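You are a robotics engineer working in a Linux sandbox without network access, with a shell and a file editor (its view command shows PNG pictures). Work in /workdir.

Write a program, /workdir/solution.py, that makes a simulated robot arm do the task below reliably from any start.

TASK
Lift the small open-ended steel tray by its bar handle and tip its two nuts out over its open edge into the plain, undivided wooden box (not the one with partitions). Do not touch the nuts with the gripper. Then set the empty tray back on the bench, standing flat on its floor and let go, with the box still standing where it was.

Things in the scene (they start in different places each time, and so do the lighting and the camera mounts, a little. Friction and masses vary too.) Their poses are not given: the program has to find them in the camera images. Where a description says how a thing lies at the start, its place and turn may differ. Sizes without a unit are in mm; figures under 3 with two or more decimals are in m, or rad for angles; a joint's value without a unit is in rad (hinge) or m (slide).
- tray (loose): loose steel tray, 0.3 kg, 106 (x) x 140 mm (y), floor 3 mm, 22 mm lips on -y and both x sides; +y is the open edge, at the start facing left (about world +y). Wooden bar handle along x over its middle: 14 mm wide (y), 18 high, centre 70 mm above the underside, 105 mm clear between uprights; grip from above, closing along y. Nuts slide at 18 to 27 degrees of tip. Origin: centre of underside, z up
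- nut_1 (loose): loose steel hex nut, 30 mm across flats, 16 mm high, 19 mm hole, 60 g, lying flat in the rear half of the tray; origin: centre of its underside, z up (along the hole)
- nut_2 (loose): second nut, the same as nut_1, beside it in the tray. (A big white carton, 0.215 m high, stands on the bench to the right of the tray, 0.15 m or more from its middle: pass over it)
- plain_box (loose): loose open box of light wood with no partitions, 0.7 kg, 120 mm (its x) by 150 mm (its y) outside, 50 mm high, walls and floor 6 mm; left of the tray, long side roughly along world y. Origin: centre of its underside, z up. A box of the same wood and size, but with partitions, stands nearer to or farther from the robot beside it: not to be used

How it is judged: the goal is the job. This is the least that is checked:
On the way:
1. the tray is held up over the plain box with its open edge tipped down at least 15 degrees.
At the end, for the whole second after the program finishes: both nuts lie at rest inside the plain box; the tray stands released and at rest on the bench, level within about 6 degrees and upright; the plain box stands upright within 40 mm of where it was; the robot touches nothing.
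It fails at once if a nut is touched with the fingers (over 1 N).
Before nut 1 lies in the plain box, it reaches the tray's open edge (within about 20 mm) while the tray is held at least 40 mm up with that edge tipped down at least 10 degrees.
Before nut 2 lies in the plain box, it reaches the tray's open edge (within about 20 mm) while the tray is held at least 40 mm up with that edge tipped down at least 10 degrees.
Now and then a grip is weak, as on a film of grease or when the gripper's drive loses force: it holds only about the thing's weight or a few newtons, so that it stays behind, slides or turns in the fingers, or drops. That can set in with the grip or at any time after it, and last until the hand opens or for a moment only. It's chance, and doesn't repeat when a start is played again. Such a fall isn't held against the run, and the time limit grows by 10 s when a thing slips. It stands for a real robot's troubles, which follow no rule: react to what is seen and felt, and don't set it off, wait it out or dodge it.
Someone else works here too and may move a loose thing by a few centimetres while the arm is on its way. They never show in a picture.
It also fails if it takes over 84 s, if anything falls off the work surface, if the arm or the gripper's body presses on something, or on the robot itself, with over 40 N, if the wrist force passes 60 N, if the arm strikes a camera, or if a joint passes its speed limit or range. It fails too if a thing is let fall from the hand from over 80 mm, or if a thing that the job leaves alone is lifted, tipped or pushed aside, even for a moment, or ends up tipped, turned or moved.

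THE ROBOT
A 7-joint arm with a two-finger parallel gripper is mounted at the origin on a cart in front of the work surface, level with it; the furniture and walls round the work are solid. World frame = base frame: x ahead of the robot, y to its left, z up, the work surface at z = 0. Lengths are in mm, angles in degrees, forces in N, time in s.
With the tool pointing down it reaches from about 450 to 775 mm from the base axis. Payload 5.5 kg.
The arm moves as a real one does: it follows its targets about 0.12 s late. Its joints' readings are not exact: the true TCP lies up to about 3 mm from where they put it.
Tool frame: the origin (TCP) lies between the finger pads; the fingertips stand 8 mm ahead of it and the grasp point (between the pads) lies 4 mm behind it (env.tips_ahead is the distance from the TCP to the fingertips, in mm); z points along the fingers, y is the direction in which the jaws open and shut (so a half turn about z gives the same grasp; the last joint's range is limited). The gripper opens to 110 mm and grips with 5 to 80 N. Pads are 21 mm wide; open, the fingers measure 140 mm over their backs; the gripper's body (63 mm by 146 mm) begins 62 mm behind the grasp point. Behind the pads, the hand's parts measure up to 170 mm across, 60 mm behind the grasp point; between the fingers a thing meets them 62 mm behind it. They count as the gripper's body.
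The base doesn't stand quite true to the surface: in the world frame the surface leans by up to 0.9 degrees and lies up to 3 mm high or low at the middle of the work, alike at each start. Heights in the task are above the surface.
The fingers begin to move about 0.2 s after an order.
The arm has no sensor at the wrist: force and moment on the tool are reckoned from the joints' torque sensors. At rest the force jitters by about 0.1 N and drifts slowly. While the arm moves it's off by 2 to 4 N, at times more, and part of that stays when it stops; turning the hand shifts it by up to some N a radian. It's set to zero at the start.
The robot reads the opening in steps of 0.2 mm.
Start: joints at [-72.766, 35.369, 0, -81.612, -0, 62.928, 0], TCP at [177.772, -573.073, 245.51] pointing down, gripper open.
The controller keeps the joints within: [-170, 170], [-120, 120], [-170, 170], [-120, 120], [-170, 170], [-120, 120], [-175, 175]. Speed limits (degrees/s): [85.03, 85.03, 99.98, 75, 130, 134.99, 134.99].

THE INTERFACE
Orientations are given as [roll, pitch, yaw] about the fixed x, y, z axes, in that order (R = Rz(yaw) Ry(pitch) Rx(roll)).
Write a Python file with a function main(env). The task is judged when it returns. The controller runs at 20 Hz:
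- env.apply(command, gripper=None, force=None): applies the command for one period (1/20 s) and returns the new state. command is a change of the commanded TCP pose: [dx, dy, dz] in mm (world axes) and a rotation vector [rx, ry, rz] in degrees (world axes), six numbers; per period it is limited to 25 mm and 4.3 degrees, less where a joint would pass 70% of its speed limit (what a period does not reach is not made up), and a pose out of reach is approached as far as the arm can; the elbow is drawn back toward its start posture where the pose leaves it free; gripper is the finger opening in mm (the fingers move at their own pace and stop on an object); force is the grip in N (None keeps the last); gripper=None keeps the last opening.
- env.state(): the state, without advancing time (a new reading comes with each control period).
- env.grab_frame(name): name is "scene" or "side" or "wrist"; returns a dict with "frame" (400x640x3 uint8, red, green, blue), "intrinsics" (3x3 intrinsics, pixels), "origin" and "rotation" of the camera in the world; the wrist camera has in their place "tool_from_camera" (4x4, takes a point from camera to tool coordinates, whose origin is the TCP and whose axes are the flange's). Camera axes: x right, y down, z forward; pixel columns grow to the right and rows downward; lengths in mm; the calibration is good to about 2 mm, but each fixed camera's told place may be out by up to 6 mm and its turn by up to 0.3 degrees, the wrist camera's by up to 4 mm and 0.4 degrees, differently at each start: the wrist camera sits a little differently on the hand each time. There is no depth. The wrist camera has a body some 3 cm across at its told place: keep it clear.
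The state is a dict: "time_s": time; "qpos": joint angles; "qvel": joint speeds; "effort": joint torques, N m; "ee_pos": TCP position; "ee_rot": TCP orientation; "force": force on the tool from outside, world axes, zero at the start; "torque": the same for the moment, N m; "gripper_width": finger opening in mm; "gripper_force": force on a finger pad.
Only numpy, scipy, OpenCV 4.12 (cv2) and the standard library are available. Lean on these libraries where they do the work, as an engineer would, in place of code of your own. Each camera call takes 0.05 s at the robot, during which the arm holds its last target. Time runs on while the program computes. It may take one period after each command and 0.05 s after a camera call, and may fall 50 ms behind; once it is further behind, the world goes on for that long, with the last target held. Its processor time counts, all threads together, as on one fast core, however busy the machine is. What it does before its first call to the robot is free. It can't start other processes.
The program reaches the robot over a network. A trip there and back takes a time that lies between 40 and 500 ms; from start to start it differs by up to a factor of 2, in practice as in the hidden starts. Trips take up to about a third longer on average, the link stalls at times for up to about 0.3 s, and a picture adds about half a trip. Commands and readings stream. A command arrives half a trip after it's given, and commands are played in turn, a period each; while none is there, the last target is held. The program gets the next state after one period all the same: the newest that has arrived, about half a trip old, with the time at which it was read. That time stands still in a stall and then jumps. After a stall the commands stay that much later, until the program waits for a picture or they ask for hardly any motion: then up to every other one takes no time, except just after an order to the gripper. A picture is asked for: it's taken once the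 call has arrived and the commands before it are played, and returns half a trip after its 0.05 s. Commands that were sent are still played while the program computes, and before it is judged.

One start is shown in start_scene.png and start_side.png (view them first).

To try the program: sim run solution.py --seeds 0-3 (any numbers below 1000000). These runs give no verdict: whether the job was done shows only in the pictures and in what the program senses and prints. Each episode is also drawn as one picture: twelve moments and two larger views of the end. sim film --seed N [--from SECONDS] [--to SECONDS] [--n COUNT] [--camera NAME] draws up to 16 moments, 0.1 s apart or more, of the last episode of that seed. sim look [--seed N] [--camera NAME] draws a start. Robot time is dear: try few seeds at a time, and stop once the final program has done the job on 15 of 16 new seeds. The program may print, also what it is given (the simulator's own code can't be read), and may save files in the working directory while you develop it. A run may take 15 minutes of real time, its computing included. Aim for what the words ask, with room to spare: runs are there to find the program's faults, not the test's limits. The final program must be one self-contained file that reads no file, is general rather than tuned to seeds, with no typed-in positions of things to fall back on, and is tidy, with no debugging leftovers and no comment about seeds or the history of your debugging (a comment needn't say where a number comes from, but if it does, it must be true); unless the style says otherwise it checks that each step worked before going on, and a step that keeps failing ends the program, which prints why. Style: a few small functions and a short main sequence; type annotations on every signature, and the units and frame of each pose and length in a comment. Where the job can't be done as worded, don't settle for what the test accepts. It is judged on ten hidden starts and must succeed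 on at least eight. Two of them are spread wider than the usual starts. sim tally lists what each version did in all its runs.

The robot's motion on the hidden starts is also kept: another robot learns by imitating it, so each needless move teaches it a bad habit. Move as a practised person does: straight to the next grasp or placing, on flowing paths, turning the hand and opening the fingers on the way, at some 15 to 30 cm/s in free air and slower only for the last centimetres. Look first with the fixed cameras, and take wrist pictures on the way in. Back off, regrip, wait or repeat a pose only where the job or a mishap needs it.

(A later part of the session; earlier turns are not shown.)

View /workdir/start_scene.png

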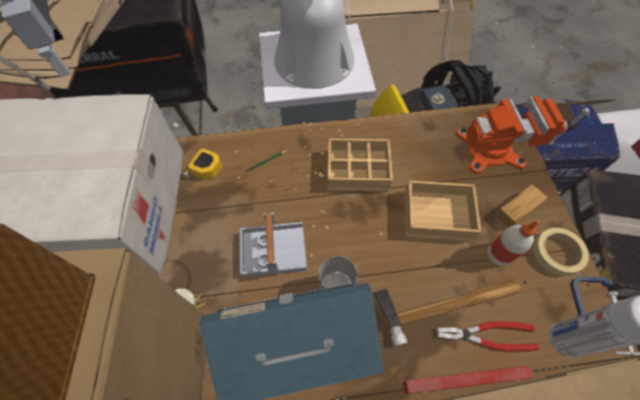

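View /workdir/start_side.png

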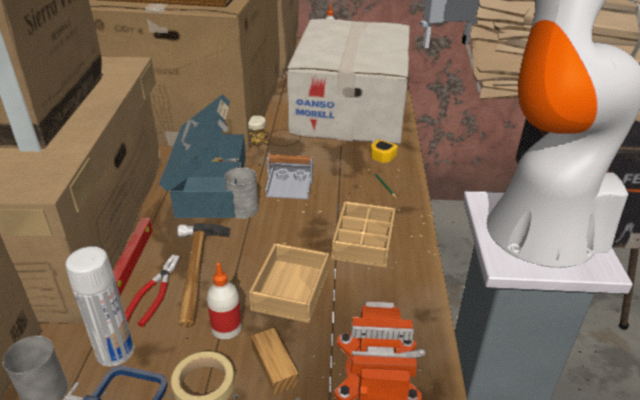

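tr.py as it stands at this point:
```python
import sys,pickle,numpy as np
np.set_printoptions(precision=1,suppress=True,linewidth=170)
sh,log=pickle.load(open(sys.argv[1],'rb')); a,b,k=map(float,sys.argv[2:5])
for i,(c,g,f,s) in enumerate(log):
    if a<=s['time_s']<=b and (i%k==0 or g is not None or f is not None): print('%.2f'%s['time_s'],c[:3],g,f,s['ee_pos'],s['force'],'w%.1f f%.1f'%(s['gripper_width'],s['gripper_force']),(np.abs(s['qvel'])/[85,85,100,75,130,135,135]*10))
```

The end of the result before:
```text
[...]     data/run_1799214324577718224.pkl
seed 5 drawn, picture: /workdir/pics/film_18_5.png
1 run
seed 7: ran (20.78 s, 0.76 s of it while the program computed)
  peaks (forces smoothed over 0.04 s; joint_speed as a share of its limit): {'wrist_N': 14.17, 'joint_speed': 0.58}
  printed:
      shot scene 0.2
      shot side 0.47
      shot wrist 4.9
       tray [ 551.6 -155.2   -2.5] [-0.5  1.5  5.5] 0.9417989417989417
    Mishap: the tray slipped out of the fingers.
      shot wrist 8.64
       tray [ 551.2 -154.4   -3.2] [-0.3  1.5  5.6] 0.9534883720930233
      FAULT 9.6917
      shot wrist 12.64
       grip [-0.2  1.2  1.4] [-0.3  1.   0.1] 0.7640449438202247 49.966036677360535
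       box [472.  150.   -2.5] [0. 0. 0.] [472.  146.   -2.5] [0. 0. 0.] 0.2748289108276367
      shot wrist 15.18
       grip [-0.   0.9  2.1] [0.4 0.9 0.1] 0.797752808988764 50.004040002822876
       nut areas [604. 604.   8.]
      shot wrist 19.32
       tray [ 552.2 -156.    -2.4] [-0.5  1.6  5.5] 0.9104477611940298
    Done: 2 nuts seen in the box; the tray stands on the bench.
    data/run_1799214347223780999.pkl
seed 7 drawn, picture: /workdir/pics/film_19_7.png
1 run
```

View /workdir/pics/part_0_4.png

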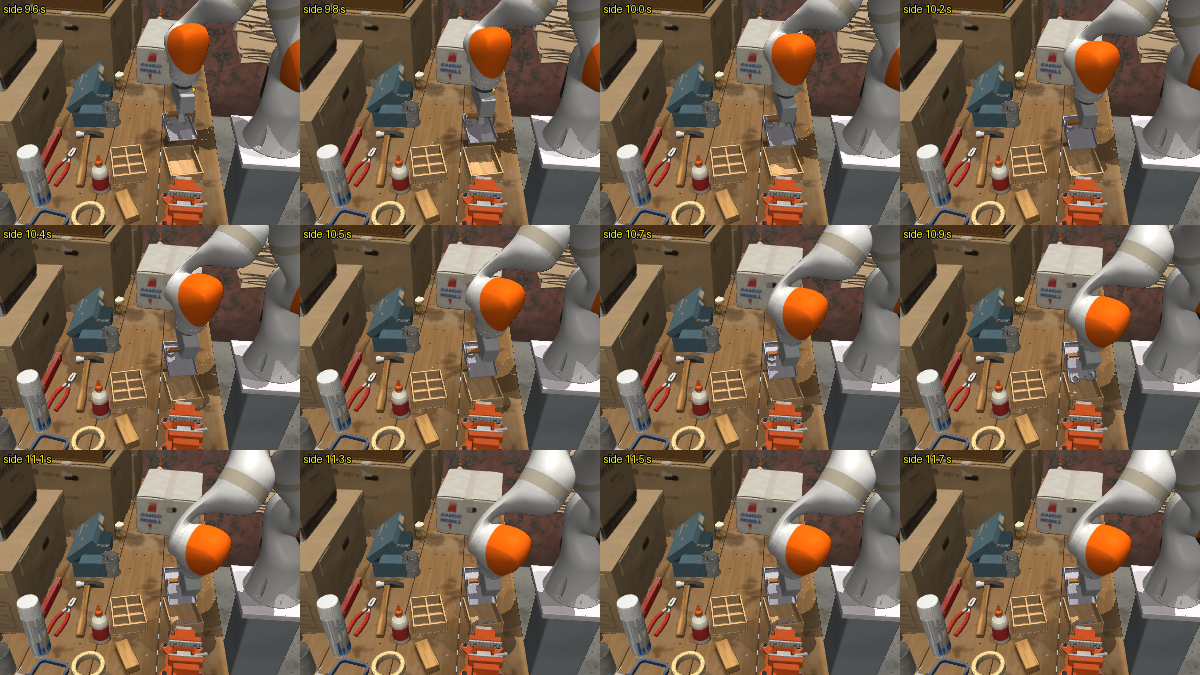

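```bash
cd /workdir; python3 tr.py data/run_1799214347223780999.pkl 5.6 10.4 1 | cut -c1-110; python3 tr.py data/run_1799214279653314391.pkl 10.6 12 1| cut -c1-110
```

View /workdir/pics/film_18_5.png

```text
5.60 [-0.  -0.1 -5.8] None None [ 551.9 -154.1  108.5] [-4.   0.4  1.3] w63.9 f0.0 [0.4 1.6 0.6 0.1 0.1 1.1 0.
5.65 [-0.  -0.  -4.5] None None [ 551.9 -154.4  100.9] [-2.2 -0.2  1.4] w63.9 f0.0 [0.4 1.8 0.6 0.1 0.1 1.2 0.
5.70 [-0.  -0.  -3.2] None None [ 551.8 -154.7   93.1] [-2.3  1.5  1. ] w63.9 f0.0 [0.4 1.8 0.6 0.  0.1 1.2 0.
5.74 [ 0.  0. -2.] None None [ 551.8 -154.9   86.7] [-2.5  1.1  1.2] w63.9 f0.0 [0.4 1.7 0.5 0.  0.1 1.1 0. ]
5.80 [ 0.   0.  -1.1] 0.0 50.0 [ 551.7 -155.1   78.5] [-2.9  1.6 -0.8] w63.9 f0.0 [0.4 1.5 0.5 0.  0.1 1.  0.1
5.85 [ 0.  -0.  -0.5] None None [ 551.6 -155.1   72.4] [-3.6  1.9 -1.2] w63.9 f0.0 [0.3 1.3 0.4 0.1 0.1 0.8 0.
5.90 [ 0.   0.  -0.2] None None [ 551.6 -155.2   67.5] [-2.3  1.1  0.5] w63.9 f0.0 [0.3 1.  0.4 0.1 0.1 0.6 0.
5.95 [ 0.  0. -0.] None None [ 551.5 -155.2   63.6] [-4.   0.4 -0.5] w63.9 f0.0 [0.3 0.7 0.4 0.1 0.2 0.5 0.1]
6.00 [0. 0. 0.] None None [ 551.5 -155.2   61. ] [-2.9  0.9  0. ] w63.9 f0.0 [0.3 0.5 0.3 0.  0.2 0.3 0.1]
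6.05 [0. 0. 0.] None None [ 551.5 -155.2   59.3] [-3.3  0.5  0.6] w63.9 f0.0 [0.2 0.3 0.3 0.  0.2 0.2 0.1]
6.09 [0. 0. 0.] None None [ 551.6 -155.2   58.5] [-3.5  1.   0.5] w63.9 f0.0 [0.2 0.2 0.3 0.  0.2 0.1 0.1]
6.15 [0. 0. 0.] None None [ 551.6 -155.2   57.8] [-3.1  1.3  0.7] w59.3 f0.0 [0.2 0.1 0.3 0.  0.2 0.1 0.1]
6.20 [0. 0. 0.] None None [ 551.6 -155.2   57.6] [-3.2  1.5  0.7] w44.0 f0.0 [0.2 0.  0.2 0.  0.2 0.  0.1]
6.25 [0. 0. 0.] None None [ 551.6 -155.2   57.5] [-3.2  1.4  0.9] w25.2 f0.0 [0.2 0.  0.2 0.  0.2 0.  0.1]
6.29 [0. 0. 0.] None None [ 551.6 -155.3   57.5] [-4.9  0.1  0.5] w13.8 f50.0 [0.2 0.  0.2 0.  0.2 0.  0.1]
6.35 [0.  0.  0.2] None None [ 551.6 -155.2   57.5] [-3.3  1.7  0.8] w13.8 f50.0 [0.2 0.  0.2 0.  0.2 0.  0.1]
6.40 [0.  0.  0.8] None None [ 551.6 -155.2   57.5] [-3.6  1.9  1.2] w13.8 f50.0 [0.2 0.  0.2 0.  0.2 0.  0.1]
6.44 [0. 0. 2.] None None [ 551.6 -155.2   57.5] [-3.8  1.9  1.2] w13.8 f50.0 [0.2 0.  0.2 0.  0.2 0.  0.1]
6.50 [0.  0.  3.8] None None [ 551.6 -155.2   57.5] [-3.4  1.6  1.2] w13.8 f28.1 [0.2 0.  0.2 0.  0.2 0.  0.1]
6.55 [-0.   0.   5.9] None None [ 551.6 -155.2   57.5] [-3.   1.5 -0.1] w14.0 f10.9 [0.2 0.  0.2 0.  0.2 0.  0
6.60 [0.  0.  8.1] None None [ 551.6 -155.2   57.7] [-3.1  1.3  0.2] w14.0 f9.7 [0.2 0.1 0.2 0.  0.2 0.  0.1]
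6.65 [ 0.  -0.   9.8] None None [ 551.5 -155.2   58.5] [-1.8  1.6 -0.2] w14.0 f9.6 [0.1 0.3 0.2 0.  0.2 0.2 0.
6.70 [ 0.  -0.  11.1] None None [ 551.5 -155.2   60.3] [-2.2  2.  -1.9] w14.0 f9.6 [0.1 0.6 0.1 0.1 0.2 0.3 0.
6.75 [-0.   0.  11.7] None None [ 551.5 -155.2   63.6] [-2.8  0.6 -3.2] w14.0 f9.6 [0.1 1.  0.1 0.1 0.2 0.6 0.
6.80 [-0.1  0.4 11.9] None None [ 551.4 -155.2   68.7] [-2.9  0.2 -3.1] w14.0 f9.6 [0.1 1.5 0.1 0.1 0.3 0.9 0.
6.85 [-0.7  1.8 11.7] None None [ 551.5 -155.2   75.7] [-3.   1.9 -2.6] w14.0 f9.6 [0.  1.9 0.  0.  0.3 1.2 0.
6.90 [-1.5  3.8 11.1] None None [ 551.5 -155.2   84.6] [-2.9  2.7 -2.6] w13.8 f9.6 [0.  2.3 0.  0.  0.3 1.4 0.
6.95 [-2.5  6.3  9.6] None None [ 551.6 -155.2   94.8] [-3.7 -0.1 -0.7] w6.3 f0.0 [0.  2.5 0.  0.1 0.3 1.6 0.2
7.00 [-1.9  4.7  7.2] None None [ 551.7 -155.2  105.9] [-2.9  1.5 -1. ] w2.2 f0.0 [0.  2.6 0.  0.2 0.3 1.7 0.2
7.05 [-1.3  3.2  4.8] None None [ 551.5 -154.8  117.4] [-2.6 -0.4 -0.6] w0.7 f0.0 [0.2 2.7 0.  0.  0.3 1.7 0.1
7.10 [-0.6  1.6  2.4] None None [ 550.9 -153.2  128.9] [-2.2 -1.1  1.3] w0.5 f0.0 [0.5 2.8 0.  0.3 0.3 1.6 0.2
7.15 [0. 0. 0.] 64.0 None [ 549.6 -150.1  139.9] [-3.4 -0.3  1.3] w0.5 f0.0 [0.8 2.9 0.  0.8 0.3 1.3 0.5]
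7.20 [0. 0. 0.] None None [ 547.9 -145.4  149.8] [-3.8  1.4  2.4] w0.5 f0.0 [1.  2.6 0.  1.  0.3 1.1 0.5]
7.25 [0. 0. 0.] None None [ 546.2 -140.9  157.7] [-3.2  1.6  1.7] w0.5 f0.0 [0.9 2.1 0.  0.9 0.2 0.8 0.4]
7.30 [0. 0. 0.] None None [ 544.8 -137.3  163.5] [-2.8  2.7  2.7] w0.5 f0.0 [0.7 1.4 0.1 0.6 0.2 0.5 0.3]
7.35 [0. 0. 0.] None None [ 544.  -135.2  167. ] [-2.4  2.5  1.7] w0.5 f0.0 [0.4 0.7 0.1 0.3 0.1 0.3 0.1]
7.40 [0. 0. 0.] None None [ 543.5 -134.1  168.6] [-3.8  2.4  1.6] w0.5 f0.0 [0.3 0.3 0.2 0.2 0.1 0.1 0. ]
7.45 [0. 0. 0.] None None [ 543.2 -133.8  169.2] [-2.9  1.8  0.9] w0.5 f0.0 [0.2 0.1 0.2 0.1 0.1 0.1 0. ]
7.50 [0. 0. 0.] None None [ 543.1 -133.6  169.4] [-3.1  1.7  0.7] w5.3 f0.0 [0.2 0.1 0.2 0.  0.1 0.  0.1]
7.55 [0. 0. 0.] None None [ 543.  -133.5  169.5] [-3.1  1.3  0.4] w20.3 f0.0 [0.2 0.  0.2 0.  0.1 0.  0.1]
7.60 [0.  0.  0.2] None None [ 543.  -133.5  169.5] [-3.   1.6  0.6] w39.2 f0.0 [0.2 0.  0.2 0.  0.1 0.  0.1]
7.65 [0.  0.  0.8] None None [ 543.  -133.5  169.5] [-2.8  1.5  0.4] w55.2 f0.0 [0.1 0.  0.2 0.  0.1 0.  0.1]
7.70 [0.  0.  1.9] None None [ 543.  -133.5  169.5] [-2.9  1.7  0.8] w61.0 f0.0 [0.1 0.  0.2 0.  0.1 0.  0.1]
7.74 [ 0.  -0.1  3.6] None None [ 543.  -133.5  169.5] [-2.9  1.5  0.6] w62.7 f0.0 [0.1 0.  0.2 0.  0.1 0.  0.
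7.80 [ 0.2 -0.5  5.4] None None [ 543.  -133.5  169.6] [-2.7  1.7  0.9] w63.6 f0.0 [0.1 0.  0.2 0.  0.1 0.  0.
7.85 [ 0.6 -1.6  6.6] None None [ 543.  -133.5  169.8] [-2.6  1.7 -0. ] w63.9 f0.0 [0.1 0.1 0.2 0.  0.1 0.1 0.
7.90 [ 1.4 -3.5  6.3] None None [ 542.9 -133.5  170.5] [-3.3  1.2 -0.6] w63.9 f0.0 [0.1 0.2 0.1 0.1 0.1 0.2 0.
7.94 [ 2.  -5.1  4. ] None None [ 542.9 -133.5  171.8] [-3.4  1.6 -0.9] w63.9 f0.0 [0.1 0.4 0.1 0.2 0.1 0.4 0.
8.00 [ 1.9 -4.8  1.5] None None [ 542.9 -133.6  175.2] [-3.2  1.1 -1.9] w63.9 f0.0 [0.  0.7 0.1 0.4 0.1 0.7 0.
8.05 [ 1.3 -3.3  0.3] None None [ 543.1 -134.2  179.8] [-2.5  1.3 -2.1] w63.9 f0.0 [0.1 0.9 0.1 0.8 0.1 1.  0.
8.10 [ 0.7 -1.8  0. ] None None [ 543.8 -135.7  185.4] [-4.5  3.1 -1. ] w63.9 f0.0 [0.3 0.8 0.1 1.2 0.1 1.2 0.
8.15 [ 0.3 -0.7 -0. ] None None [ 545.1 -138.5  191. ] [-4.   2.1  0.1] w63.9 f0.0 [0.6 0.4 0.1 1.7 0.1 1.1 0.
8.20 [ 0.1 -0.2  0. ] None None [ 546.8 -142.6  195.3] [-3.7  0.6  0.5] w63.9 f0.0 [0.7 0.  0.2 1.7 0.1 0.9 0.
8.25 [0. 0. 0.] None None [ 548.4 -146.8  197.9] [-3.3  0.2  0.1] w63.9 f0.0 [0.7 0.3 0.2 1.5 0.1 0.6 0.7]
8.30 [0. 0. 0.] None None [ 549.7 -150.4  199.2] [-2.7 -1.2  0.7] w63.9 f0.0 [0.5 0.3 0.2 1.  0.1 0.4 0.5]
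8.35 [0. 0. 0.] None None [ 550.6 -152.8  199.7] [-1.4 -0.2  0.9] w63.9 f0.0 [0.2 0.2 0.2 0.6 0.1 0.2 0.3]
8.74 [-0.   0.  -0.1] None None [ 551.5 -155.2  200. ] [-2.6  0.7  0.3] w63.9 f0.0 [0. 0. 0. 0. 0. 0. 0.]
8.79 [-0.   0.  -0.6] None None [ 551.5 -155.2  200. ] [-2.7  0.9  0.6] w63.9 f0.0 [0. 0. 0. 0. 0. 0. 0.]
8.84 [-0.   0.  -1.4] None None [ 551.5 -155.1  200. ] [-2.7  0.6  0.5] w63.9 f0.0 [0. 0. 0. 0. 0. 0. 0.]
8.88 [-0.   0.  -2.7] None None [ 551.5 -155.1  200. ] [-2.8  0.5  0.4] w63.9 f0.0 [0. 0. 0. 0. 0. 0. 0.]
8.94 [-0.   0.  -4.1] None None [ 551.5 -155.2  200. ] [-2.8  0.7  0.6] w63.9 f0.0 [0.  0.  0.1 0.  0.  0.  0.
8.99 [-0.   0.  -5.6] None None [ 551.5 -155.2  199.8] [-2.8  1.   0.8] w63.9 f0.0 [0.1 0.  0.1 0.  0.  0.1 0.
9.04 [-0.   0.1 -6.9] None None [ 551.5 -155.2  199.3] [-2.9  1.6  1.5] w63.9 f0.0 [0.1 0.1 0.1 0.1 0.  0.1 0.
9.09 [-0.   0.1 -7.7] None None [ 551.5 -155.2  198. ] [-2.8  1.5  1. ] w63.9 f0.0 [0.1 0.3 0.1 0.2 0.  0.3 0.
9.13 [-0.   0.1 -8.2] None None [ 551.6 -155.2  196.2] [-2.8  0.9  1.6] w63.9 f0.0 [0.1 0.5 0.1 0.3 0.  0.5 0.
9.19 [-0.   0.1 -8.3] None None [ 551.6 -155.1  192.1] [-3.1  1.7  2.4] w63.9 f0.0 [0.1 0.8 0.1 0.4 0.  0.7 0.
9.24 [-0.   0.1 -8.3] None None [ 551.6 -155.1  187.2] [-3.5  0.4  1.7] w63.9 f0.0 [0.1 1.  0.1 0.5 0.  1.  0.
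9.29 [-0.   0.1 -8.3] None None [ 551.5 -155.   181. ] [-3.7  0.7  1.7] w63.9 f0.0 [0.1 1.3 0.1 0.6 0.  1.1 0.
9.34 [-0.   0.1 -8.3] None None [ 551.6 -155.   173.9] [-3.1  0.9  0.7] w63.9 f0.0 [0.1 1.5 0.2 0.6 0.  1.3 0.
9.39 [-0.   0.1 -8.3] None None [ 551.5 -154.9  166.1] [-3.5  2.   0.4] w63.9 f0.0 [0.1 1.6 0.2 0.6 0.  1.3 0.
9.44 [-0.   0.  -8.3] None None [ 551.5 -154.9  158.1] [-3.8  0.9  1.7] w63.9 f0.0 [0.1 1.6 0.2 0.6 0.  1.3 0.
9.49 [-0.   0.  -8.3] None None [ 551.5 -154.8  149.9] [-3.7  1.9  2.3] w63.9 f0.0 [0.1 1.7 0.2 0.5 0.  1.4 0.
9.54 [-0.   0.  -8.2] None None [ 551.5 -154.7  141.6] [-3.1  2.1 -0. ] w63.9 f0.0 [0.1 1.7 0.2 0.5 0.  1.3 0.
9.58 [-0.  0. -8.] None None [ 551.5 -154.7  134.7] [-2.4  2.3  0.7] w63.9 f0.0 [0.1 1.8 0.2 0.4 0.  1.3 0. ]
9.64 [-0.   0.  -7.5] None None [ 551.4 -154.6  125. ] [-3.1  1.   2. ] w63.9 f0.0 [0.1 1.8 0.2 0.3 0.  1.3 0.
9.69 [-0.   0.  -6.8] None None [ 551.4 -154.6  116.7] [-3.6  0.2  1.3] w63.9 f0.0 [0.1 1.8 0.1 0.3 0.  1.3 0.
9.74 [-0.   0.  -5.7] 17.0 None [ 551.4 -154.5  108.5] [-4.4  0.5  0.2] w63.9 f0.0 [0.1 1.9 0.1 0.2 0.  1.3 0.
9.79 [-0.   0.  -4.4] None None [ 551.3 -154.5  100.2] [-2.9  1.1 -0.1] w63.9 f0.0 [0.1 1.9 0.1 0.1 0.  1.2 0.
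9.83 [-0.   0.  -3.2] None None [ 551.3 -154.5   93.5] [-3.   0.6  0.1] w63.9 f0.0 [0.1 1.8 0.1 0.1 0.  1.2 0.
9.89 [ 0. -0. -2.] None None [ 551.3 -154.4   84.6] [-2.8  1.9 -0.2] w63.9 f0.0 [0.1 1.7 0.1 0.  0.  1.1 0. ]
9.94 [ 0.   0.  -1.1] 0.0 50.0 [ 551.2 -154.4   77.6] [-2.4  2.   0.3] w63.9 f0.0 [0.1 1.5 0.1 0.  0.  1.  0. 
9.99 [ 0.  -0.  -0.5] 0.0 None [ 551.2 -154.4   71.6] [-3.2  1.7 -0. ] w63.9 f0.0 [0.1 1.3 0.1 0.1 0.  0.8 0. 
10.04 [-0.   0.  -0.2] None None [ 551.2 -154.4   66.7] [-2.   1.6  0.1] w63.9 f0.0 [0.1 1.1 0.1 0.1 0.  0.6 0
10.09 [ 0.  0. -0.] None None [ 551.1 -154.3   62.9] [-3.8  1.5 -0.3] w59.3 f0.0 [0.1 0.8 0.1 0.1 0.  0.5 0. ]
10.14 [0. 0. 0.] None None [ 551.1 -154.3   60.3] [-3.8  2.1 -1. ] w44.0 f0.0 [0.1 0.5 0.1 0.  0.  0.3 0. ]
10.19 [0. 0. 0.] None None [ 551.1 -154.3   58.6] [-3.9  1.1 -1.6] w27.6 f0.0 [0.1 0.3 0.1 0.  0.  0.2 0. ]
10.24 [0. 0. 0.] None None [ 551.1 -154.3   57.7] [-3.2  1.5 -1.4] w20.8 f0.0 [0.1 0.2 0.1 0.  0.  0.1 0. ]
10.29 [0. 0. 0.] None None [ 551.2 -154.4   57.2] [-2.3  5.   6.9] w13.8 f29.5 [0.  0.  0.1 0.  0.1 0.  0.1]
10.33 [0.  0.  0.2] None None [ 551.2 -154.4   57.2] [-7.2  2.5 12.2] w13.8 f50.0 [0.  0.  0.1 0.  0.1 0.  0. 
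10.38 [0.  0.  0.8] None None [ 551.2 -154.4   57.1] [-7.8  2.6 13.4] w13.8 f49.9 [0.  0.  0.1 0.  0.1 0.  0. 
10.62 [ 0.  -0.  -2.7] None None [ 523.4 -230.9  140.7] [-0.9 -2.6 -6.2] w13.6 f15.0 [0.2 2.6 0.1 0.4 0.1 1.9 
10.68 [ 0.   0.  -1.6] None None [ 523.3 -231.4  129. ] [-2.1 -1.5 -7.8] w13.6 f15.0 [0.1 2.5 0.1 0.4 0.  1.8 
10.72 [ 0.  -0.  -0.9] None None [ 523.3 -231.5  118. ] [-1.5 -0.7 -7.5] w13.6 f15.0 [0.1 2.3 0.1 0.3 0.  1.6 
10.78 [ 0.   0.  -0.5] None None [ 523.2 -231.6  107.2] [-2.  -0.4 -7.4] w13.6 f15.0 [0.1 1.9 0.1 0.2 0.  1.3 
10.82 [ 0.   0.  -0.2] None None [ 523.1 -231.6  100.9] [-2.8  0.3 -7.3] w13.6 f15.0 [0.1 1.5 0.1 0.1 0.  1.  
10.88 [ 0.  0. -0.] None None [ 523.1 -231.6   95.1] [-1.2 -0.9 -7.4] w13.6 f15.0 [0.1 1.1 0.1 0.1 0.  0.7 0. 
10.93 [0. 0. 0.] 64.0 None [ 523.1 -231.6   90.4] [-1.7 -0.  -6.5] w13.6 f15.0 [0.1 0.7 0.1 0.  0.  0.5 0. ]
10.97 [0. 0. 0.] None None [ 523.1 -231.6   88.1] [-1.5  0.2 -7.8] w13.6 f15.0 [0.1 0.5 0.1 0.  0.  0.3 0. ]
11.03 [0. 0. 0.] None None [ 523.1 -231.6   86.4] [-0.9 -0.7 -7.1] w13.6 f15.0 [0.  0.3 0.1 0.  0.  0.2 0. ]
11.08 [0. 0. 0.] None None [ 523.1 -231.6   85.3] [-6.7  2.4 17.2] w13.6 f15.1 [0.  0.1 0.1 0.1 0.  0.  0. ]
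11.13 [0. 0. 0.] None None [ 523.3 -231.6   85.1] [-6.3  2.4 16.4] w13.6 f15.1 [0.  0.  0.1 0.  0.  0.1 0. ]
11.18 [0. 0. 0.] None None [ 523.3 -231.6   85. ] [-5.7  2.4 16.2] w13.6 f15.1 [0.  0.  0.1 0.  0.  0.  0. ]
11.22 [0. 0. 0.] None None [ 523.4 -231.6   84.9] [-6.1  2.2 16.6] w13.8 f15.1 [0.  0.  0.1 0.  0.  0.  0. ]
11.28 [0. 0. 0.] None None [ 523.4 -231.7   84.9] [-6.8  2.4 17.9] w13.8 f15.1 [0. 0. 0. 0. 0. 0. 0.]
11.33 [0. 0. 0.] None None [ 523.4 -231.7   84.8] [-2.2  0.1 -2. ] w16.7 f0.0 [0.  0.1 0.  0.  0.  0.1 0. ]
11.38 [0. 0. 0.] None None [ 523.4 -231.7   84.6] [-1.5 -0.2 -1.3] w30.7 f0.0 [0. 0. 0. 0. 0. 0. 0.]
11.43 [-0.   0.   0.2] None None [ 523.4 -231.7   84.5] [-1.6 -0.3 -1.5] w46.0 f0.0 [0. 0. 0. 0. 0. 0. 0.]
11.48 [-0.   0.   0.8] None None [ 523.3 -231.7   84.5] [-1.7 -0.4 -1.5] w58.8 f0.0 [0. 0. 0. 0. 0. 0. 0.]
11.53 [-0.   0.   2.1] None None [ 523.3 -231.7   84.5] [-1.7 -0.2 -1.4] w62.2 f0.0 [0. 0. 0. 0. 0. 0. 0.]
11.58 [-0.  0.  4.] None None [ 523.3 -231.7   84.5] [-1.7 -0.2 -1.5] w63.4 f0.0 [0. 0. 0. 0. 0. 0. 0.]
11.62 [-0.   0.1  6.1] None None [ 523.3 -231.7   84.5] [-1.6 -0.2 -1.5] w63.6 f0.0 [0. 0. 0. 0. 0. 0. 0.]
11.68 [-0.   0.1  7.6] None None [ 523.3 -231.7   84.5] [-1.7 -0.3 -1.8] w63.9 f0.0 [0. 0. 0. 0. 0. 0. 0.]
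11.72 [-0.   0.1  8.2] None None [ 523.3 -231.7   84.6] [-1.8 -0.4 -1.7] w63.9 f0.0 [0.  0.1 0.  0.  0.  0.  0
11.78 [-0.   0.1  7.6] None None [ 523.3 -231.7   85.2] [-1.7 -0.6 -2.2] w63.9 f0.0 [0.  0.2 0.  0.  0.  0.1 0
11.82 [-0.   0.1  6.1] None None [ 523.2 -231.6   86.7] [-1.9 -0.8 -3.5] w63.9 f0.0 [0.  0.5 0.  0.  0.  0.3 0
11.88 [-0.  0.  4.] None None [ 523.2 -231.6   89.5] [-1.3 -0.7 -4.2] w63.9 f0.0 [0.  0.9 0.  0.  0.1 0.6 0.1]
11.93 [-0.   0.   2.1] None None [ 523.2 -231.5   95.1] [-0.5  1.  -3.4] w63.9 f0.0 [0.  1.3 0.  0.1 0.1 0.9 0
11.97 [-0.   0.   0.8] None None [ 523.2 -231.5  100.3] [-1.4 -1.  -3.3] w63.9 f0.0 [0.  1.6 0.  0.1 0.1 1.1 0
```

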